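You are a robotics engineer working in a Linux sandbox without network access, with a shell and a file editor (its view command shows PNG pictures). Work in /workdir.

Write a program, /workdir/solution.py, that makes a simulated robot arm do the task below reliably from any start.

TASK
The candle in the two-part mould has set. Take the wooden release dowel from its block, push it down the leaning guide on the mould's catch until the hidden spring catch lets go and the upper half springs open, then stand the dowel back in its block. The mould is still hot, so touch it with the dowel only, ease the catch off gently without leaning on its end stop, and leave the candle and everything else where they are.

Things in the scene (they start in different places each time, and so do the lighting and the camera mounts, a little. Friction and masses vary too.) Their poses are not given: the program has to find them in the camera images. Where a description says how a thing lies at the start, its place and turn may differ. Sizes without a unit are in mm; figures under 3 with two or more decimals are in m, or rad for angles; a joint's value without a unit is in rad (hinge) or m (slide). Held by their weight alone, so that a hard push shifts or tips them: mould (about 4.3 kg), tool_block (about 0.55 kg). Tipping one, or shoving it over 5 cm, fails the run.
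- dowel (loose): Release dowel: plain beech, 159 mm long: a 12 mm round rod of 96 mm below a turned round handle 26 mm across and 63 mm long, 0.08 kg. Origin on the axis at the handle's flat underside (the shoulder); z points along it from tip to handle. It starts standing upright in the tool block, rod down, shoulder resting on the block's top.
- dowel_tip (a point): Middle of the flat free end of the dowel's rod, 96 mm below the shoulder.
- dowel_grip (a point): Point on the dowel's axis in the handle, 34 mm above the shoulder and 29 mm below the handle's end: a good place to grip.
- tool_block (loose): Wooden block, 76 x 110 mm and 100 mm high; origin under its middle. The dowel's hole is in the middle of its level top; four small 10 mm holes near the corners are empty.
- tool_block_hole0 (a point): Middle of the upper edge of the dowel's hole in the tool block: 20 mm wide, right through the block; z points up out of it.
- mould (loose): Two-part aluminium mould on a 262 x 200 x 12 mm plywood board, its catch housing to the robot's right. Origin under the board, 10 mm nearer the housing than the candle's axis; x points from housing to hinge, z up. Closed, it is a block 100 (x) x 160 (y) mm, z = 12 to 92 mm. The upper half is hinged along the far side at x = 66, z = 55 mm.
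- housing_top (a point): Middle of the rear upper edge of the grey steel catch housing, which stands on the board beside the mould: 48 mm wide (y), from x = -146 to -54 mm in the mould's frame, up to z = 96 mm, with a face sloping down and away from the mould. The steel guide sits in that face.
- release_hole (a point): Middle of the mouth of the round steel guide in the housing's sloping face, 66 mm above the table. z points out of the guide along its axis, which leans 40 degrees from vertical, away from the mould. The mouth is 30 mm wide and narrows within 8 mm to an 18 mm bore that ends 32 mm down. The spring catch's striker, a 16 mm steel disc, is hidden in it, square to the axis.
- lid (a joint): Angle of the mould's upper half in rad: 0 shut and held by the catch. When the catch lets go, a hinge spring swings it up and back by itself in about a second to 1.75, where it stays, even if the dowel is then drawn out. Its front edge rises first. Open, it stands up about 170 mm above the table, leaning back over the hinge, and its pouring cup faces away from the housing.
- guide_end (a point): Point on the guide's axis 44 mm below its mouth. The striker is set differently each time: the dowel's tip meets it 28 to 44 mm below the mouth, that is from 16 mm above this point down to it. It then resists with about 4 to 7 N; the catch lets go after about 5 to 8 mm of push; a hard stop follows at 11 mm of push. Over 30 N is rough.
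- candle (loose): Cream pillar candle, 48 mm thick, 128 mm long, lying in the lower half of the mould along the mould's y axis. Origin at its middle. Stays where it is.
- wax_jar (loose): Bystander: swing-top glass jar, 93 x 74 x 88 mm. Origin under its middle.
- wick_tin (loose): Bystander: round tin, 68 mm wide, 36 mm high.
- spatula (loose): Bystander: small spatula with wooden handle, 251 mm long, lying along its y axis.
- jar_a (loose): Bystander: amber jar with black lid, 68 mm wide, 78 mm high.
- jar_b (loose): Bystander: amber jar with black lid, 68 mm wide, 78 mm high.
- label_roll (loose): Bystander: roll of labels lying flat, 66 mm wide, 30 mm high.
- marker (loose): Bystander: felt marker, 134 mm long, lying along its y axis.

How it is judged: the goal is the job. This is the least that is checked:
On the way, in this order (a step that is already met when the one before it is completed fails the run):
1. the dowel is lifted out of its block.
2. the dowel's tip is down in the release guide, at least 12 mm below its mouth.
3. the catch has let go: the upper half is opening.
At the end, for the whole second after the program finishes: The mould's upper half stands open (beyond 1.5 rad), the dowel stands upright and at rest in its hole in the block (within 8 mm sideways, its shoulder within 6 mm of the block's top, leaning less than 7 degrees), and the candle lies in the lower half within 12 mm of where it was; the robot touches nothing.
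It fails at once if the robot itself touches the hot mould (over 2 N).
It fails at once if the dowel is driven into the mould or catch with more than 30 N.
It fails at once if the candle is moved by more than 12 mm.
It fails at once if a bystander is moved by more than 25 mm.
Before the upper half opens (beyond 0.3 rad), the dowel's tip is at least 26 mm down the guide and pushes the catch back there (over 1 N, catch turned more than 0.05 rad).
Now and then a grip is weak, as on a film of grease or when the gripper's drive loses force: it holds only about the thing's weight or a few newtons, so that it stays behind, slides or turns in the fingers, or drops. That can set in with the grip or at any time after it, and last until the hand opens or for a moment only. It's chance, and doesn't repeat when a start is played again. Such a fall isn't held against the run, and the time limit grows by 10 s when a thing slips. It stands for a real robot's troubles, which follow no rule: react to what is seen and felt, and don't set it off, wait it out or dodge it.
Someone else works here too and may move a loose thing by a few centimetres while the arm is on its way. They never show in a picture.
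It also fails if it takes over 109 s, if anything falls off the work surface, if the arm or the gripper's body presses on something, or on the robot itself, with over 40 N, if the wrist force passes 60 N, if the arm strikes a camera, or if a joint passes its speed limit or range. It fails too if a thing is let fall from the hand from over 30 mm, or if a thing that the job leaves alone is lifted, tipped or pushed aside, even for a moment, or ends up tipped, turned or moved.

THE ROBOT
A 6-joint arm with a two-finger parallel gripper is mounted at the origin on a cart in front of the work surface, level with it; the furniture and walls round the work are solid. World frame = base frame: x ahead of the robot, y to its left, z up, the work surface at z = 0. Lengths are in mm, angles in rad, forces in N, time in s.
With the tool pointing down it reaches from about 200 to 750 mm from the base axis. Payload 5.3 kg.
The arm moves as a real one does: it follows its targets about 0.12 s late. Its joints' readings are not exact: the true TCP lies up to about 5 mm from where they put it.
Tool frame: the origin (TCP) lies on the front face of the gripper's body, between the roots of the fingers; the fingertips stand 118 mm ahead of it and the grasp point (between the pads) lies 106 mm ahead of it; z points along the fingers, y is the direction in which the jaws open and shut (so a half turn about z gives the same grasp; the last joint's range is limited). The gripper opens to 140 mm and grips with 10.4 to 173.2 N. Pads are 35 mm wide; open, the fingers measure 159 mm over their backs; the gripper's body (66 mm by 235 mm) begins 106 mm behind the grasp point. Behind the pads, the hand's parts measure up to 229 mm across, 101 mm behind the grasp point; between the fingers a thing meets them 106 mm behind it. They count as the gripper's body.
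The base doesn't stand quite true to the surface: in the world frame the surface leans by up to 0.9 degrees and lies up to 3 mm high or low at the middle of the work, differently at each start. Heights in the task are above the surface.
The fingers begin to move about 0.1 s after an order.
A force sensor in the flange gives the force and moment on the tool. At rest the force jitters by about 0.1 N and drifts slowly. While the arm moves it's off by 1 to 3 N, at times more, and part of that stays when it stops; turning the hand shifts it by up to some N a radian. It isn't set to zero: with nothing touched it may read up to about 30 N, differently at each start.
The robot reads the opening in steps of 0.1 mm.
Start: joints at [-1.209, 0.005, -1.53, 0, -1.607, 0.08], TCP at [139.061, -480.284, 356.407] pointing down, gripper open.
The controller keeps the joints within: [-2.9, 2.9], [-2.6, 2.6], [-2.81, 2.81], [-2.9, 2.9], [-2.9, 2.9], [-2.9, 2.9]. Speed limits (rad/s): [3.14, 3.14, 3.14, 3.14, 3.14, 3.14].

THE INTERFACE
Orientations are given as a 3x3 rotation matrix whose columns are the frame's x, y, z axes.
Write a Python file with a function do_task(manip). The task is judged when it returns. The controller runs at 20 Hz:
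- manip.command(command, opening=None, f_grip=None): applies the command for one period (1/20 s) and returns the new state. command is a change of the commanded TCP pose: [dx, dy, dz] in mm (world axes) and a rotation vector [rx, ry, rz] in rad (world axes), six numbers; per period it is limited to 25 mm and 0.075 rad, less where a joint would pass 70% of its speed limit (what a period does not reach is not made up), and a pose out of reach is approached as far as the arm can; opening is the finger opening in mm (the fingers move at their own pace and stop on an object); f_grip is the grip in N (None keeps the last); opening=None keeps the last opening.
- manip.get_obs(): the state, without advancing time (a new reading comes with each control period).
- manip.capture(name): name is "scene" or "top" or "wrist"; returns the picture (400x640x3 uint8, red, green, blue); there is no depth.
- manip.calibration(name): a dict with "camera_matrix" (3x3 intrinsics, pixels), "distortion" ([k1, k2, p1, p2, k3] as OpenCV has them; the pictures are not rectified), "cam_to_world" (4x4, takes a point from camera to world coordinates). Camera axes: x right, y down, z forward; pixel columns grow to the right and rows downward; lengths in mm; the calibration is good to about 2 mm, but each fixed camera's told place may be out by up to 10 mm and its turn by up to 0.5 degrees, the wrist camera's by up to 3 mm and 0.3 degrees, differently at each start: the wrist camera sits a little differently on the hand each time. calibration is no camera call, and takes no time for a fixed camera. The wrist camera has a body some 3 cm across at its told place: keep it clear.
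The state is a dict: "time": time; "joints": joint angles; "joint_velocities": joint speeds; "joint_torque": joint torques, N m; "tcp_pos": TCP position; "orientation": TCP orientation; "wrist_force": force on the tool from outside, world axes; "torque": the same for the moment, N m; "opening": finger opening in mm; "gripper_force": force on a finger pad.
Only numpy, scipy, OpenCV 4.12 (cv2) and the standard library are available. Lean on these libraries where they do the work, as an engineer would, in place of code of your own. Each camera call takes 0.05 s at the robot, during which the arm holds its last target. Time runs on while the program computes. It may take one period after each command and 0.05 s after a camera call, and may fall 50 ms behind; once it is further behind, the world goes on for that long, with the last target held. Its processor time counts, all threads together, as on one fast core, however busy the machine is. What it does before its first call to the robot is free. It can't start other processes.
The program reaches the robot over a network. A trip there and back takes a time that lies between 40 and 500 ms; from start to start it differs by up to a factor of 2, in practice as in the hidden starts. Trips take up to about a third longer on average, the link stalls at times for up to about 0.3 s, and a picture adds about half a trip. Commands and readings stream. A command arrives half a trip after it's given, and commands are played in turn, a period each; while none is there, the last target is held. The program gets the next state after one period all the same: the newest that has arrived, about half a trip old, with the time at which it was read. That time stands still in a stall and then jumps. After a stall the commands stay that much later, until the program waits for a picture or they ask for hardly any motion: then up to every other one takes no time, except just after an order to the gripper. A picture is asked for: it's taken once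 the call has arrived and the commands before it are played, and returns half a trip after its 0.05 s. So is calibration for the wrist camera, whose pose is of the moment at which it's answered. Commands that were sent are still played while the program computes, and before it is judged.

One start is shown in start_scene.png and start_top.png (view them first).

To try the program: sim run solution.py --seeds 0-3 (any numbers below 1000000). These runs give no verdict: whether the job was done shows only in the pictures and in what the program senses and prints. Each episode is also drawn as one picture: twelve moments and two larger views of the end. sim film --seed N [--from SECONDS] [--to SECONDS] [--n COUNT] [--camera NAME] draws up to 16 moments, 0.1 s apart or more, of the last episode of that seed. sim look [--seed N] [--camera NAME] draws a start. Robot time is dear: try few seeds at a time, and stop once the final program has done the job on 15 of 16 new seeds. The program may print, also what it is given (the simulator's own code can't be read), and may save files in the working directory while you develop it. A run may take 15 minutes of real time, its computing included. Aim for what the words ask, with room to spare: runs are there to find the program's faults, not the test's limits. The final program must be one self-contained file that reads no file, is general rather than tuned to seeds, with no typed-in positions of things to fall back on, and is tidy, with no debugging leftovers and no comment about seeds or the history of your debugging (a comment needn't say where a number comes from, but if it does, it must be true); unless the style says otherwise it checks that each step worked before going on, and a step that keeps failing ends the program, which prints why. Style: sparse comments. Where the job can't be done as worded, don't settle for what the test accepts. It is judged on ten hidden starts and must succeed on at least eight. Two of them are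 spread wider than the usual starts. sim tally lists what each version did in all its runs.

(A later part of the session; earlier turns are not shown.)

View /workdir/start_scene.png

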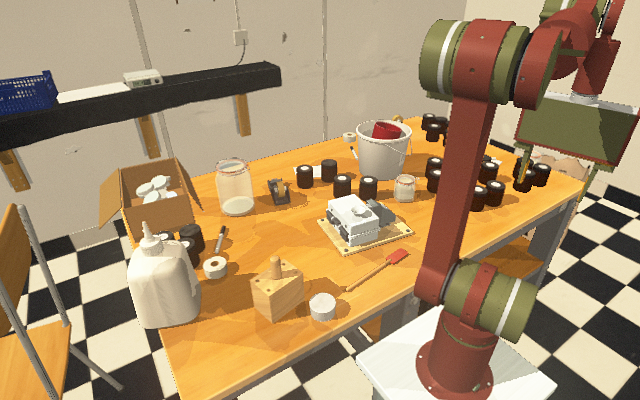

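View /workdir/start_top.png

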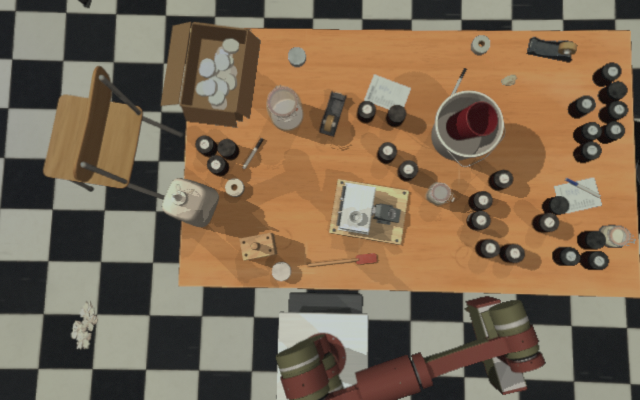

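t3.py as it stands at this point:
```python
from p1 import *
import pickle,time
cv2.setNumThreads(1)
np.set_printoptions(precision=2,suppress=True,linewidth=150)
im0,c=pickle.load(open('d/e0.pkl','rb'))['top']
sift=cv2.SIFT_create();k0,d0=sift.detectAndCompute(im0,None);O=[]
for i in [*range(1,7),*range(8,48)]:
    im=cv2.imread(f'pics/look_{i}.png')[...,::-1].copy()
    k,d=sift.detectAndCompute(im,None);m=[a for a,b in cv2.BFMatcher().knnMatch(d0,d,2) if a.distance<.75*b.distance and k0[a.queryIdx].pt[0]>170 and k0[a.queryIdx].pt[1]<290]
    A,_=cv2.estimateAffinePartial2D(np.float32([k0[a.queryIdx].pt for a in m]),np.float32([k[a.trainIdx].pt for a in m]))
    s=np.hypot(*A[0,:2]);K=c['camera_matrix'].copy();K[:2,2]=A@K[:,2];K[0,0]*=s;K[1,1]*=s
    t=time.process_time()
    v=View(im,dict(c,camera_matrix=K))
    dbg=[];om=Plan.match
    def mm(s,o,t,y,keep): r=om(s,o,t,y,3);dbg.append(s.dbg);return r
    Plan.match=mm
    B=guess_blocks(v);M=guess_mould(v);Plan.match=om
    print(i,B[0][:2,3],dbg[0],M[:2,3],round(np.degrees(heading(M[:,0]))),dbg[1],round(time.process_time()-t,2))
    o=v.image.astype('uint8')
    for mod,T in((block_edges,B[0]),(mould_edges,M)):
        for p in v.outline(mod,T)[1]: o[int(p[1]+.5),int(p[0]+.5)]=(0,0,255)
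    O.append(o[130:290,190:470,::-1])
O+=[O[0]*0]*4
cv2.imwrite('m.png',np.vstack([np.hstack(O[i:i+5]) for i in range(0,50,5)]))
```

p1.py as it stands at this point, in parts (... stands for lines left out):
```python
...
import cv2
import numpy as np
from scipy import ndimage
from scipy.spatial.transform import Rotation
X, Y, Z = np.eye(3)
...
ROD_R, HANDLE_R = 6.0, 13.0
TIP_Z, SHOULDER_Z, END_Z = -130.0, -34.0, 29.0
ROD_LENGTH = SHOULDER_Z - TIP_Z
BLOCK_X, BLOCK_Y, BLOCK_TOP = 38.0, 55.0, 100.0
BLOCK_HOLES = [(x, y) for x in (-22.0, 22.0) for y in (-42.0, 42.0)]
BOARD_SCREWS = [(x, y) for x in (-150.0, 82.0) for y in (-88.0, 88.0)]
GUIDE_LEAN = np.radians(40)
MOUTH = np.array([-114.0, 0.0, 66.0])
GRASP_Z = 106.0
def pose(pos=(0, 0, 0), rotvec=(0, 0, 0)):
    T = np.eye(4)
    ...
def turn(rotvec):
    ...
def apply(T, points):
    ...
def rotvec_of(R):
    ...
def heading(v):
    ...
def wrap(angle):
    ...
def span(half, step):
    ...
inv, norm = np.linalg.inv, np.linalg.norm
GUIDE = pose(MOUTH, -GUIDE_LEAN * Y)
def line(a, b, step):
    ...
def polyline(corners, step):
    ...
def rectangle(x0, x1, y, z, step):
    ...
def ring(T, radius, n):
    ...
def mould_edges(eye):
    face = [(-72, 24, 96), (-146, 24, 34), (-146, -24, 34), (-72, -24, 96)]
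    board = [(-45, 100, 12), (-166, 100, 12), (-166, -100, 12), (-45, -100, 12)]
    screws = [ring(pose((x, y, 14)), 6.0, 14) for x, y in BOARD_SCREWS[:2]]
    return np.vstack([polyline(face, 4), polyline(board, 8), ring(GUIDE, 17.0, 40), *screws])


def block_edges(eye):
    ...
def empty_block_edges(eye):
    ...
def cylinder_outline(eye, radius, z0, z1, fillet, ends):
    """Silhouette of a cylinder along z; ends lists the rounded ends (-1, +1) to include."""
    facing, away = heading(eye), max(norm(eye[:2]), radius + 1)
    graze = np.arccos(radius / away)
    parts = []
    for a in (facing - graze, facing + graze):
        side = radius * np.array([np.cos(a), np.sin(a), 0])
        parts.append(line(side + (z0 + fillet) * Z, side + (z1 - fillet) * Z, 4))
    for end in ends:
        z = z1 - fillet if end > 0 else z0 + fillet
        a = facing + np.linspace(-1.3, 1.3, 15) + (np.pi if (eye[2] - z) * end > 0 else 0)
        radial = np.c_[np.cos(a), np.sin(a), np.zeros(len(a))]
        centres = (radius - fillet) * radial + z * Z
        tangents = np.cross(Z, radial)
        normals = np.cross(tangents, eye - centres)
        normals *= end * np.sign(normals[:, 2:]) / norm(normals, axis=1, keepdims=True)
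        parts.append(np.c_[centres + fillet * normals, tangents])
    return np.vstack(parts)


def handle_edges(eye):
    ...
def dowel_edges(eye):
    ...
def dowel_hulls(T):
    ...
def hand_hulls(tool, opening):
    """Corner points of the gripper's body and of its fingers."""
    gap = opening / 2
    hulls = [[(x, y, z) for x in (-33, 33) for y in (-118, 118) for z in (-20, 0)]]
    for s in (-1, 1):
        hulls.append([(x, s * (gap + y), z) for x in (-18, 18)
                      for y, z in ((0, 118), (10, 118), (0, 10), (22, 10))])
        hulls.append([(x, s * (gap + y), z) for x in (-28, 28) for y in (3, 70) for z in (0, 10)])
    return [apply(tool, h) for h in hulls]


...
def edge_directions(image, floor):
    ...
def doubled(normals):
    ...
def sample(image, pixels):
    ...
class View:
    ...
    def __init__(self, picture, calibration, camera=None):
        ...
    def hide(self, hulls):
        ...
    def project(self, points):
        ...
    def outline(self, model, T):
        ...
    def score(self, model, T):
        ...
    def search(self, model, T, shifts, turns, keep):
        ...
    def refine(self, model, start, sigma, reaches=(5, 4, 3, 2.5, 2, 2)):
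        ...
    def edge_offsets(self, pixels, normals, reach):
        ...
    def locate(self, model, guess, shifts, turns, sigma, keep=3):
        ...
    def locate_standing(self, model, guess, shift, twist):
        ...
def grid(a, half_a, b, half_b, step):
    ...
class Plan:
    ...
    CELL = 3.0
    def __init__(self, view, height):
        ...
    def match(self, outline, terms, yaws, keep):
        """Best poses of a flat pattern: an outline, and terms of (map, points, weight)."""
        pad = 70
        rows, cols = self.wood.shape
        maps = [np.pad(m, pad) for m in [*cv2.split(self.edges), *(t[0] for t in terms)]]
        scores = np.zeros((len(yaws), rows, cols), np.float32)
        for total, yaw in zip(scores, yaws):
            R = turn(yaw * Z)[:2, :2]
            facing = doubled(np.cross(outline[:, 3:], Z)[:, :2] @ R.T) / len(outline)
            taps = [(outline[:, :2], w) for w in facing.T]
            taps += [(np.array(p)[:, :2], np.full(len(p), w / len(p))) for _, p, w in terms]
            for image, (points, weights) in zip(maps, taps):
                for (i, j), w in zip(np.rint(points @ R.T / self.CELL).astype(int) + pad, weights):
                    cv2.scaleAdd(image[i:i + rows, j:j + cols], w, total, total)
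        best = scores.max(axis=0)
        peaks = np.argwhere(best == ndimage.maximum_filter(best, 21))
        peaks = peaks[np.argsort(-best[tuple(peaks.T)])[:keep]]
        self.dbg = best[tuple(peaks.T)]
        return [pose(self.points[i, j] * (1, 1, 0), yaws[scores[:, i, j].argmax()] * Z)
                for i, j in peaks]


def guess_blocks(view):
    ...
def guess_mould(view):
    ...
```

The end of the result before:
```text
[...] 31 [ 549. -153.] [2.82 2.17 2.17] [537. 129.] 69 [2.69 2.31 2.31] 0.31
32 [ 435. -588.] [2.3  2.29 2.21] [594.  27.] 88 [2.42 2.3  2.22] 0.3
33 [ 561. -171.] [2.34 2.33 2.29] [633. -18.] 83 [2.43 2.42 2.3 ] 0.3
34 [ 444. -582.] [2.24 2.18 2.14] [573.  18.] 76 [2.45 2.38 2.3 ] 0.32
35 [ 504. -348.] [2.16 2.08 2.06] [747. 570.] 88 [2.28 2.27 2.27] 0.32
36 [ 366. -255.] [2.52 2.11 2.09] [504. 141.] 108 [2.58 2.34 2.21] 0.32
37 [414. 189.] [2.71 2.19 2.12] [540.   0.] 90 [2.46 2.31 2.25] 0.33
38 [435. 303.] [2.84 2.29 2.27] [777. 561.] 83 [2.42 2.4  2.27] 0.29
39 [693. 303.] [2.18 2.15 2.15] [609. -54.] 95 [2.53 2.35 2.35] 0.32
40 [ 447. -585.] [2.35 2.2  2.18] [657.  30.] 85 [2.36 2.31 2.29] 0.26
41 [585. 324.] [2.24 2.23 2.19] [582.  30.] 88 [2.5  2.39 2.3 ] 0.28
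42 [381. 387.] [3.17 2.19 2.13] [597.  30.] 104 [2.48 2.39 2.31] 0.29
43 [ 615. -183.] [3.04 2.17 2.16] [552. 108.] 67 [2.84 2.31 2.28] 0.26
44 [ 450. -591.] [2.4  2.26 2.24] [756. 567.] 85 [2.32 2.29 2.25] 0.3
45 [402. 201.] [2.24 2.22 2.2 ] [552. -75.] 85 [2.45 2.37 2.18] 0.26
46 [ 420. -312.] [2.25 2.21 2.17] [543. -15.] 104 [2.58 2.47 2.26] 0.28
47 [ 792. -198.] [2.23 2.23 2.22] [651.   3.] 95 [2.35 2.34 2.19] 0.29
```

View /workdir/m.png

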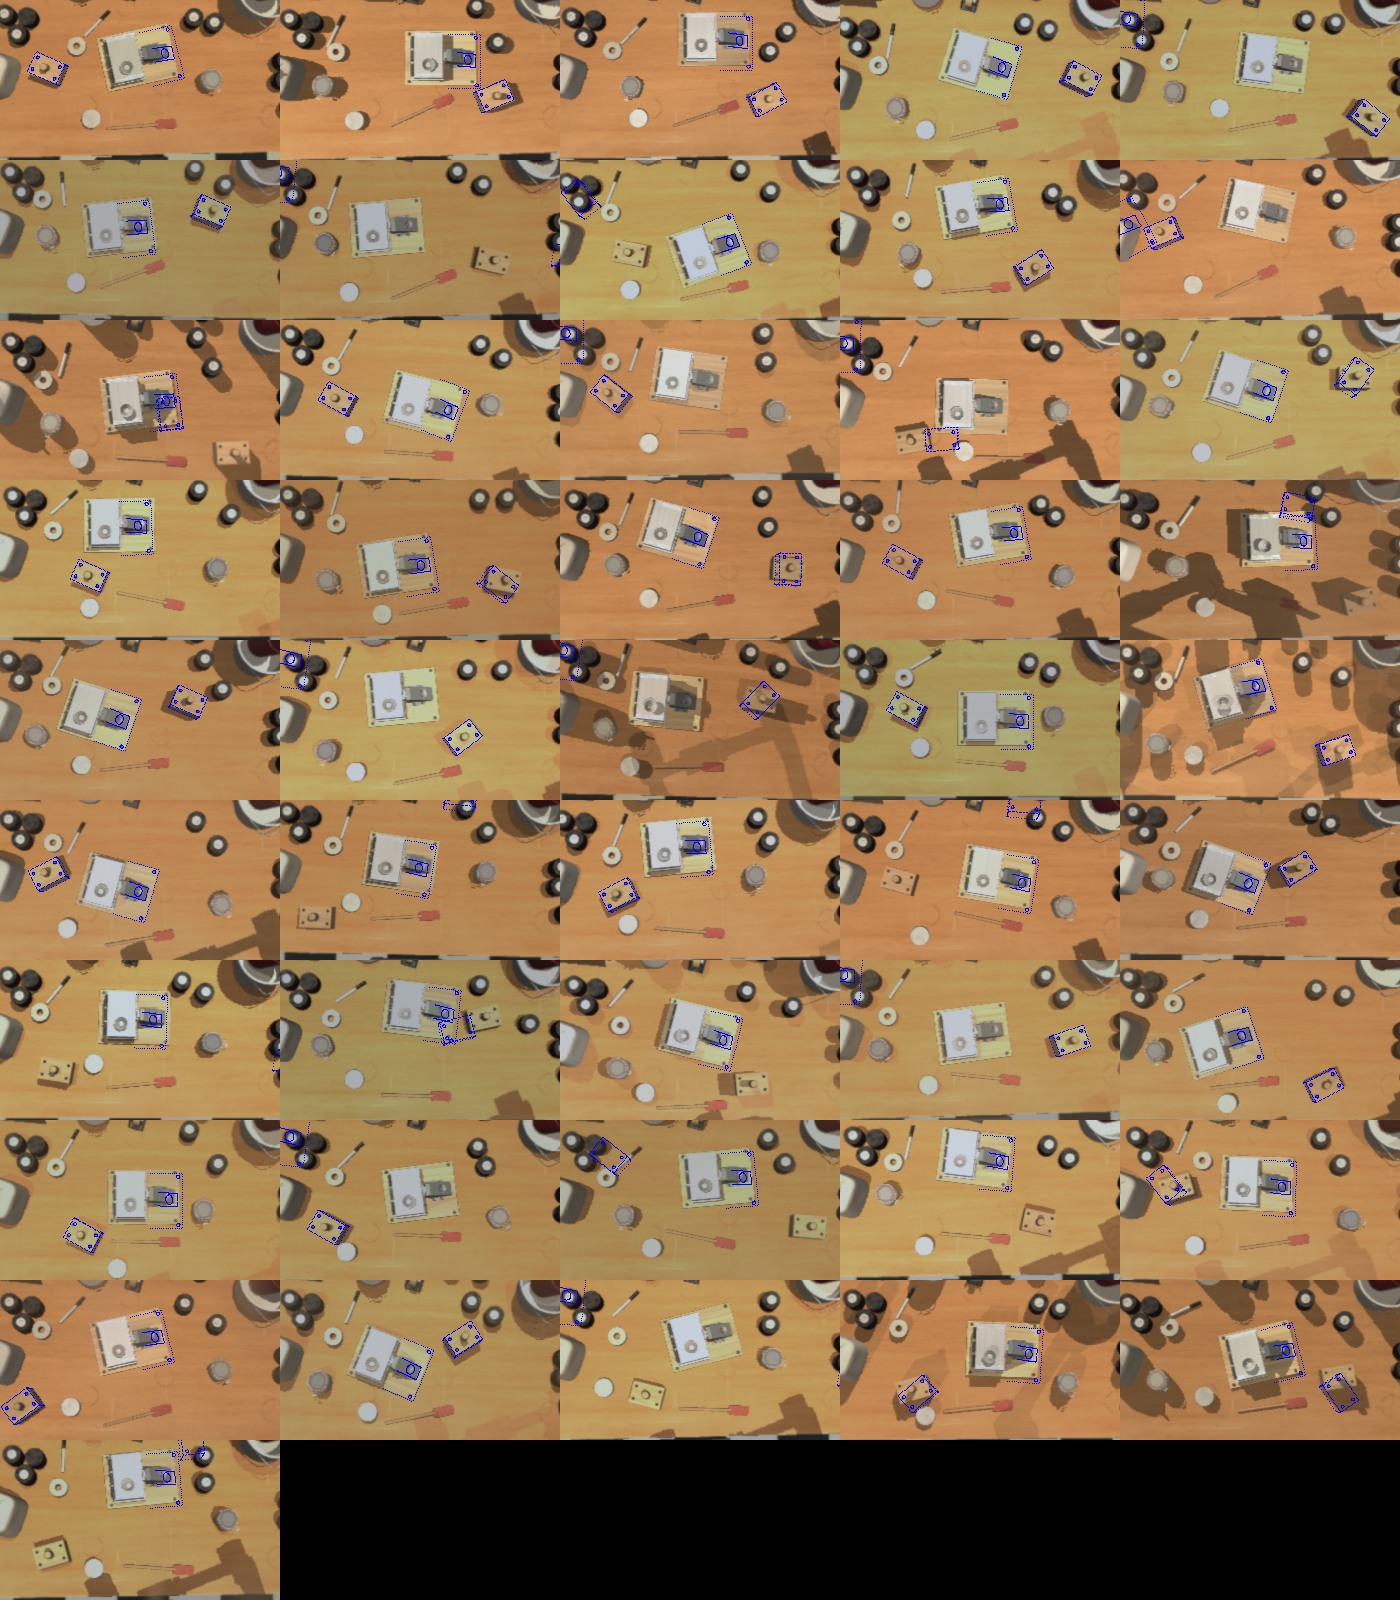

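```bash
cd /workdir; sed -i 's|facing = doubled(np.cross(outline\[:, 3:\], Z)\[:, :2\] @ R.T) / len(outline)|facing = doubled(np.cross(outline[:, 3:], Z)[:, :2] @ R[::-1].T) / len(outline)|' p1.py; python3 t3.py
```

View /workdir/m.png

```text
1 [543. 285.] [3.41 2.44 2.32] [582.   0.] 101 [3.8  2.3  2.21] 0.31
2 [ 456. -288.] [3.34 2.47 2.35] [600. -69.] 90 [3.86 2.3  2.27] 0.32
3 [ 444. -255.] [3.37 2.39 2.27] [669. -36.] 90 [3.83 2.32 2.31] 0.36
4 [ 549. -393.] [3.4  2.58 2.45] [618.  -6.] 74 [3.79 2.29 2.26] 0.35
5 [ 390. -414.] [3.34 2.57 2.46] [600. -42.] 83 [3.52 2.32 2.29] 0.31
6 [ 612. -285.] [3.35 2.26 2.25] [561.  78.] 97 [3.71 2.29 2.26] 0.35
8 [ 435. -306.] [3.33 2.35 2.3 ] [552.  99.] 95 [3.81 2.33 2.23] 0.34
9 [480. 213.] [3.35 2.56 2.44] [483. -36.] 108 [3.53 2.2  2.2 ] 0.33
10 [ 423. -198.] [3.35 2.38 2.34] [642.  48.] 99 [3.79 2.38 2.32] 0.33
11 [540. 294.] [3.28 2.38 2.35] [639. -12.] 79 [3.8  2.34 2.28] 0.33
12 [ 360. -339.] [3.19 2.4  2.34] [540.  18.] 97 [3.8  2.45 2.32] 0.32
13 [522. 258.] [3.36 2.42 2.4 ] [516. -15.] 76 [3.8  2.29 2.28] 0.28
14 [528. 294.] [3.35 2.38 2.27] [597.  57.] 81 [3.82 2.28 2.26] 0.36
15 [396. 207.] [3.4  2.37 2.36] [525.  39.] 88 [3.78 2.29 2.27] 0.32
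16 [ 600. -348.] [3.36 2.27 2.2 ] [591.  69.] 72 [3.74 2.3  2.21] 0.31
17 [456. 159.] [3.36 2.37 2.35] [648.  93.] 90 [3.78 2.38 2.32] 0.28
18 [ 438. -312.] [3.37 2.33 2.27] [486.  96.] 99 [3.79 2.26 2.22] 0.27
19 [ 489. -327.] [3.35 2.34 2.27] [642. 105.] 74 [3.83 2.32 2.31] 0.28
20 [519. 246.] [3.35 2.42 2.31] [618. -30.] 99 [3.81 2.27 2.23] 0.33
21 [ 372. -393.] [2.84 2.38 2.3 ] [597. -75.] 92 [3.8  2.27 2.23] 0.33
22 [ 603. -213.] [3.35 2.23 2.15] [576. 144.] 72 [3.73 2.33 2.27] 0.33
23 [ 477. -174.] [3.37 2.47 2.4 ] [627.  78.] 95 [3.72 2.23 2.22] 0.32
24 [ 582. -264.] [3.27 2.36 2.24] [591. 108.] 83 [3.78 2.29 2.23] 0.27
25 [549. 243.] [3.38 2.4  2.36] [522. -33.] 90 [3.77 2.38 2.27] 0.29
26 [ 405. -312.] [3.35 2.28 2.27] [606.  81.] 106 [3.79 2.27 2.27] 0.31
27 [549. 294.] [3.36 2.36 2.33] [519.  84.] 74 [3.75 2.33 2.32] 0.32
28 [375. 321.] [3.36 2.41 2.33] [579.  57.] 81 [3.8  2.31 2.28] 0.35
29 [468. 237.] [3.38 2.37 2.29] [645.  63.] 95 [3.81 2.3  2.29] 0.35
30 [537. 264.] [3.39 2.4  2.32] [564. -54.] 81 [3.84 2.4  2.28] 0.33
31 [ 549. -153.] [3.4  2.29 2.22] [537. 132.] 72 [3.79 2.33 2.33] 0.36
32 [411. 258.] [3.39 2.5  2.38] [606.  15.] 88 [3.56 2.41 2.34] 0.33
33 [ 603. -267.] [3.33 2.37 2.31] [648.  -9.] 83 [3.79 2.38 2.35] 0.31
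34 [ 393. -192.] [3.39 2.37 2.28] [588.  24.] 76 [3.72 2.32 2.31] 0.3
35 [ 504. -348.] [3.34 2.34 2.24] [531.  30.] 97 [3.75 2.21 2.18] 0.34
36 [ 366. -255.] [3.3  2.33 2.3 ] [504. 141.] 108 [3.77 2.33 2.25] 0.32
37 [414. 192.] [3.4  2.33 2.27] [555.   9.] 90 [3.8  2.41 2.29] 0.28
38 [435. 303.] [3.38 2.39 2.3 ] [561.   9.] 97 [3.82 2.31 2.28] 0.29
39 [ 444. -393.] [3.37 2.29 2.29] [621. -42.] 95 [3.8  2.34 2.28] 0.3
40 [ 432. -219.] [3.24 2.47 2.45] [675.  39.] 83 [3.79 2.25 2.24] 0.29
41 [573. 285.] [3.36 2.45 2.3 ] [597.  39.] 88 [3.83 2.33 2.31] 0.33
42 [381. 387.] [3.31 2.39 2.28] [609.  42.] 104 [3.78 2.41 2.32] 0.34
43 [ 615. -183.] [3.37 2.33 2.29] [552. 111.] 69 [3.75 2.32 2.28] 0.33
44 [390. 159.] [3.38 2.51 2.43] [591.   0.] 106 [3.61 2.33 2.23] 0.34
45 [420. 216.] [3.32 2.42 2.28] [567. -63.] 88 [3.83 2.32 2.25] 0.31
46 [ 474. -306.] [3.38 2.39 2.36] [555.   3.] 104 [3.8  2.27 2.25] 0.38
47 [387. 294.] [3.39 2.4  2.23] [660.  15.] 97 [3.67 2.3  2.28] 0.36
```

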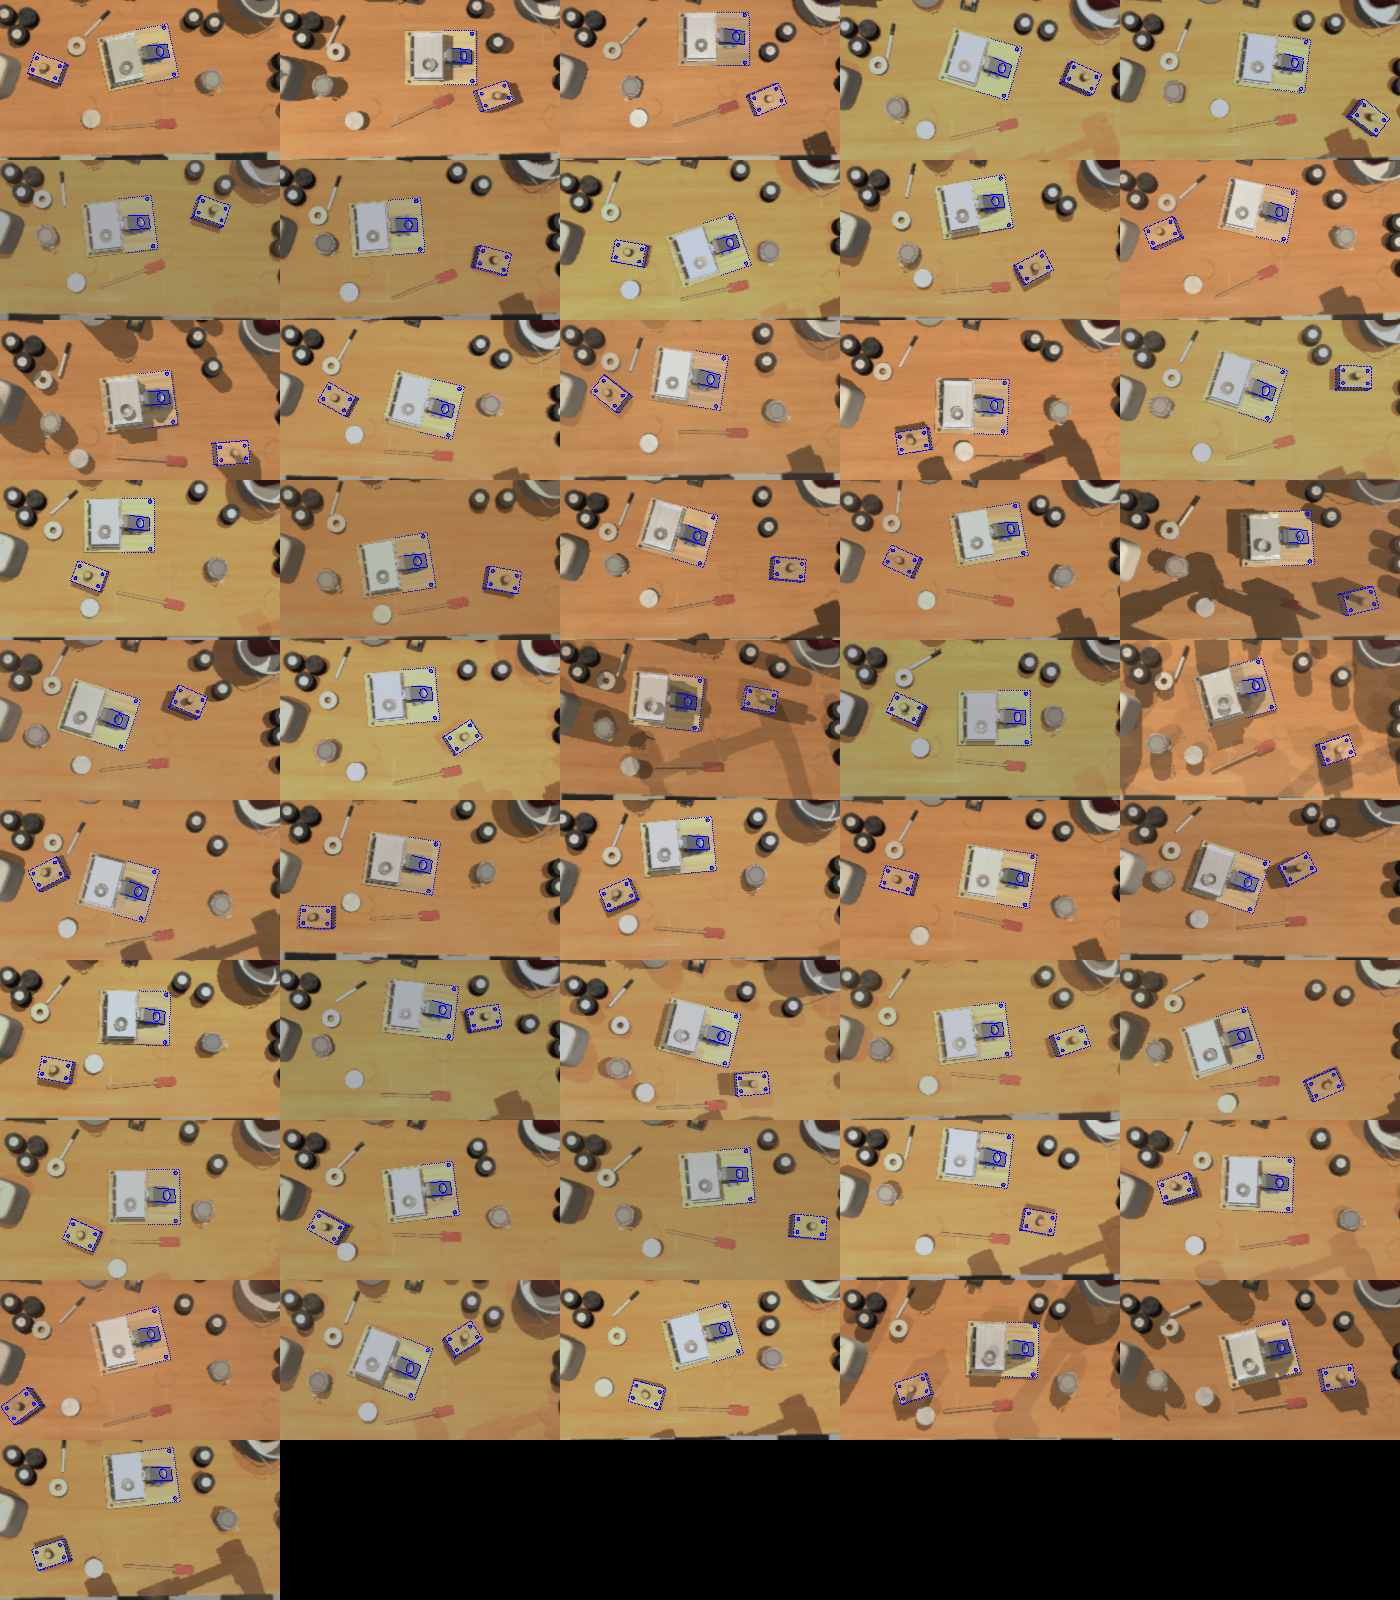

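```bash
cd /workdir; cat > t4.py <<'E'
from p1 import *
import p1,pickle,time
cv2.setNumThreads(1)
np.set_printoptions(precision=2,suppress=True,linewidth=150)
D=pickle.load(open('d/e1.pkl','rb'));O=[]
def draw(v,L,x0,y0,w,h,f):
    o=cv2.resize(v.image.astype('uint8')[y0:y0+h,x0:x0+w,::-1],None,fx=f,fy=f,interpolation=cv2.INTER_CUBIC)
    for mod,T in L:
        P=v.outline(mod,T)[1]
        for p,s in zip(P,sample(v.visible,P[None])[0]): cv2.circle(o,tuple(np.int32((p-(x0,y0)+.5)*f)),1,(0,255,0) if s else (0,0,255),-1)
    return o
for i,(im,c,o) in enumerate(D):
    T=np.eye(4);T[:3,:3]=o['orientation'];T[:3,3]=o['tcp_pos']
    t=time.process_time()
    v=View(im,c).hide(hand_hulls(T,o['opening']));L=[]
    print(i,'he',(inv(T)@v.camera)[:3,3])
    if i<5 or i>10:
        s,M=v.locate_standing(mould_edges,pose((540,-60,0),1.2*Z),55,.2);L.append((mould_edges,M))
        print('  mould',round(s,2),(M@GUIDE)[:3,3],np.degrees(rotvec_of(M)))
        P,px,n=v.outline(mould_edges,M);off,w=v.edge_offsets(px,n,2.5)
        b=np.cumsum([0,24,12,24,15,25,15,10,10,10,10,14,14]);print('    res',np.array([np.median(off[a:b]) for a,b in zip(b,b[1:])]))
    else:
        s,M=v.locate_standing(block_edges,pose((600,290,0),.9*Z),55,.2);L.append((block_edges,M))
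        print('  block',round(s,2),M[:3,3],np.degrees(rotvec_of(M)))
        if i<9:
            H=v.refine(handle_edges,M@pose(134*Z),(3,3,.5,.005,.005,.001));L.append((handle_edges,H));print('  handle',v.score(handle_edges,H),H[:3,3],(inv(T)@H)[:3,3])
    if i>9:
        v.hide(hand_hulls(T,25)[:1])
        G=T@pose(106*Z,(np.pi+np.radians(35))*Y)
        s,H=v.locate(dowel_edges,G,grid(X,20,Z,45,2),np.outer(span(.7,.025),Y),(3,3,3,.01,.03,.001));L.append((dowel_edges,H))
        print('  dowel',round(s,2),(inv(T)@H)[:3,3],np.degrees(rotvec_of(inv(G)@H)),apply(inv(T)@H,TIP_Z*Z))
    print('  t',round(time.process_time()-t,2))
    if i in(2,12,5,7,10,11): O.append(draw(v,L,190,0,220,335,2.5)[:837,:550])
cv2.imwrite('m.png',np.vstack([np.hstack(O[:3]),np.hstack(O[3:])]))
E
python3 t4.py
```

View /workdir/m.png

```text
0 he [ 83.56  16.54 -89.45]
  mould 0.82 [ 489.65 -155.93   64.14] [ 0.13  0.08 72.2 ]
    res [ 0.06 -0.36 -0.22 -0.    0.32  0.68 -0.22 -1.01 -1.04 -0.76  0.46  0.23]
  t 0.06
1 he [ 83.58  16.56 -89.42]
  mould 0.86 [ 489.66 -155.95   62.78] [ 0.15 -0.02 72.14]
    res [ 0.07  0.   -0.91 -0.31  0.79  0.34 -1.06 -0.37 -0.64  1.4   0.06 -0.04]
  t 0.06
2 he [ 83.58  16.55 -89.41]
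  mould 0.87 [ 490.37 -155.32   62.04] [ 0.15  0.02 72.11]
    res [-0.09  0.21 -0.43  0.07  0.29  0.45  1.49 -0.34 -0.54  1.31 -0.07 -0.28]
  t 0.06
3 he [ 83.57  16.55 -89.46]
  mould 0.79 [ 485.74 -153.62   62.99] [ 0.11  0.04 72.29]
    res [ 0.06 -0.27 -0.42  0.03  0.42  0.38 -0.03 -0.91 -1.26 -0.69  0.14  0.42]
  t 0.06
4 he [ 83.56  16.57 -89.44]
  mould 0.77 [ 487.72 -153.1    67.83] [ 0.04 -0.11 72.33]
    res [-0.28  0.03 -0.09  0.18  1.16 -1.78  0.15 -0.76 -0.94 -1.31  0.14 -0.02]
  t 0.05
5 he [ 83.59  16.56 -89.42]
  block 0.27 [586.01 320.35  -4.92] [ 0.04  0.02 50.22]
  handle 0.183456245981647 [587.48 318.57 129.05] [ 37.6   11.46 220.59]
  t 0.07
6 he [ 83.59  16.57 -89.43]
  block 0.26 [582.19 313.88   3.15] [ 0.06  0.01 50.42]
  handle -0.041029425563504814 [582.52 313.19 137.14] [ 15.72  14.91 177.17]
  t 0.08
7 he [ 83.58  16.55 -89.42]
  block 0.28 [583.72 316.87   1.72] [ 0.    0.01 50.46]
  handle 0.25078287258766535 [586.06 315.93 135.69] [-26.83  12.33 123.27]
  t 0.08
8 he [ 83.56  16.54 -89.45]
  block 0.26 [589.8  298.09   0.63] [ 0.08  0.01 59.76]
  handle 0.013042014097767224 [588.91 297.82 134.62] [-12.12   6.23 113.87]
  t 0.08
9 he [ 83.55  16.56 -89.43]
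  block 0.25 [591.32 264.16   3.83] [ 0.06 -0.16 48.97]
  t 0.07
10 he [ 83.56  16.56 -89.43]
  block 0.24 [592.32 319.56  -1.11] [-0.    0.02 44.94]
  dowel 0.7 [ -2.65   1.15 117.41] [  0.19 -15.76   0.03] [ 40.2    1.59 240.15]
  t 0.16
11 he [ 83.57  16.56 -89.45]
  mould 0.86 [ 490.24 -155.97   63.56] [ 0.14 -0.05 71.96]
    res [-0.15 -0.01 -0.7  -0.23  0.88  0.37  1.76 -0.47 -0.53  1.56  0.15  0.07]
  dowel 0.7 [ -5.25   0.92 121.46] [ -0.41 -12.54  -0.05] [ 44.41  -0.01 241.59]
  t 0.15
12 he [ 83.57  16.56 -89.42]
  mould 0.83 [ 489.82 -156.17   63.68] [ 0.19 -0.   72.04]
    res [-0.07  0.14 -0.5   0.03  1.18  0.84  1.58 -0.43 -0.47  1.54  0.17  0.04]
  dowel 0.69 [ -5.16   0.94 120.97] [ -0.37 -12.46  -0.05] [ 44.68   0.09 241.04]
  t 0.14
```

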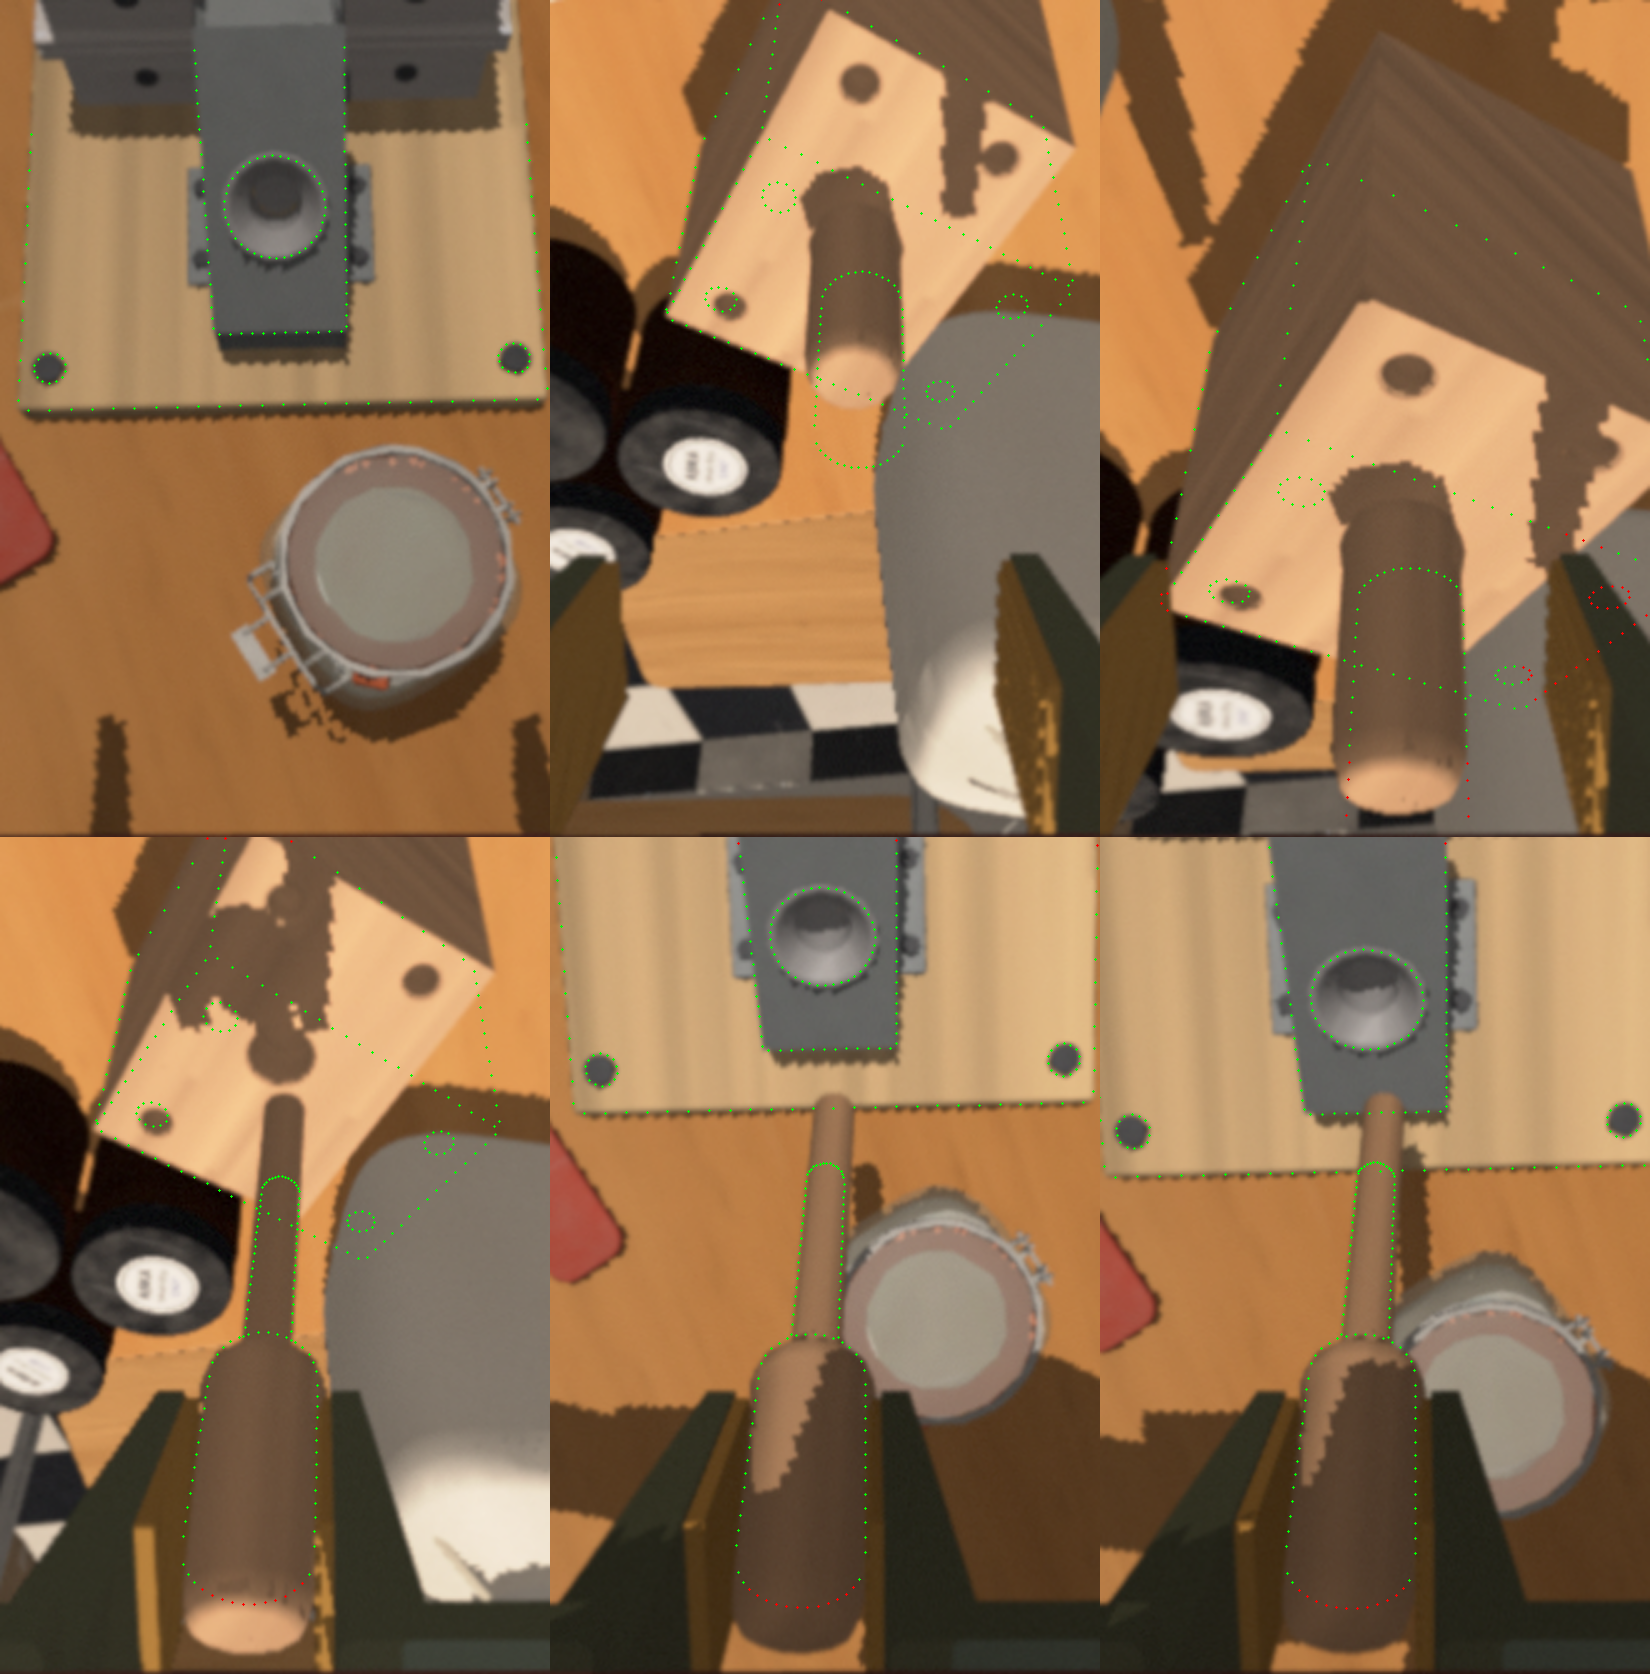

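```bash
cd /workdir; sed -i 's/for z in (-20, 0)\]\]/for z in (-30, -12)]]/; s/np.linspace(-1.3, 1.3, 15)/np.linspace(-1.2, 1.2, 31)/; s/6.0, 14) for x/6.3, 14) for x/' p1.py; sed -i 's/,.9\*Z)/,-.7*Z)/; s/if i in(2,12,5,7,10,11)/if i in(6,12,5,7,10,11)/' t4.py; python3 t4.py | grep -v -e ' he ' -e ' t '
```

View /workdir/m.png

```text
  mould 0.82 [ 489.63 -155.94   63.88] [ 0.13  0.07 72.24]
    res [ 0.05 -0.42 -0.24 -0.08  0.26  0.61 -0.18 -1.03 -1.09 -0.73  0.74  0.47]
  mould 0.86 [ 489.66 -155.89   62.32] [ 0.15 -0.04 72.03]
    res [ 0.05 -0.02 -0.92 -0.38  0.74  0.29  0.23 -0.37 -0.64  1.32  0.43  0.29]
  mould 0.87 [ 490.39 -155.19   61.77] [ 0.16  0.01 72.13]
    res [-0.09  0.2  -0.47  0.01  0.25  0.36  1.45 -0.33 -0.57  1.28  0.21  0.02]
  mould 0.79 [ 485.55 -153.64   62.49] [ 0.11  0.04 72.24]
    res [ 0.06 -0.31 -0.34 -0.04  0.37  0.23 -0.01 -0.91 -1.28 -0.73  0.28  0.72]
  mould 0.77 [ 488.54 -153.07   68.88] [ 0.03 -0.12 72.32]
    res [-0.31  0.11  0.06  0.19  1.26 -1.23  0.08 -0.72 -0.81 -1.25  0.42  0.25]
  block 0.8 [582.8  286.73   6.36] [  0.15   0.   -39.8 ]
  handle 0.6433303310096427 [582.11 282.9  140.16] [ 60.79  10.39 190.83]
  block 0.74 [582.45 286.66   5.94] [  0.2    0.02 -39.87]
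  handle 0.6271358315223886 [581.73 282.71 139.69] [ 38.97  10.3  157.81]
  block 0.69 [582.34 287.05   5.05] [  0.29  -0.04 -39.93]
  handle 0.6426478989872866 [581.5  284.05 138.58] [ -2.1   11.14 102.46]
  block 0.7 [590.82 286.45   4.15] [  0.16  -0.03 -41.41]
  handle 0.5049224760259976 [590.66 285.58 137.72] [ -4.29   2.33 104.6 ]
  block 0.73 [590.04 286.75   5.29] [  0.28  -0.04 -41.2 ]
  block 0.71 [590.47 285.94   6.49] [  0.12   0.01 -40.96]
  dowel 0.87 [ -8.36   1.22 111.73] [ 1.24  0.8  -0.02] [ 67.67   4.02 217.14]
  mould 0.86 [ 490.17 -155.92   63.05] [ 0.15 -0.04 72.06]
    res [-0.1  -0.   -0.82 -0.42  0.82  0.14  1.68 -0.39 -0.51  1.45  0.42  0.38]
  dowel 0.85 [ -7.92   1.38 111.02] [ 1.14  0.66 -0.01] [ 67.87   3.96 216.62]
  mould 0.83 [ 489.69 -156.38   63.25] [ 0.15 -0.01 71.69]
    res [-0.17  0.46 -0.49 -0.38  0.78  0.67  1.3  -0.12 -0.21  1.13  0.7   0.58]
  dowel 0.85 [ -8.59   1.35 111.96] [ 1.05  1.01 -0.01] [ 67.83   3.72 217.11]
```

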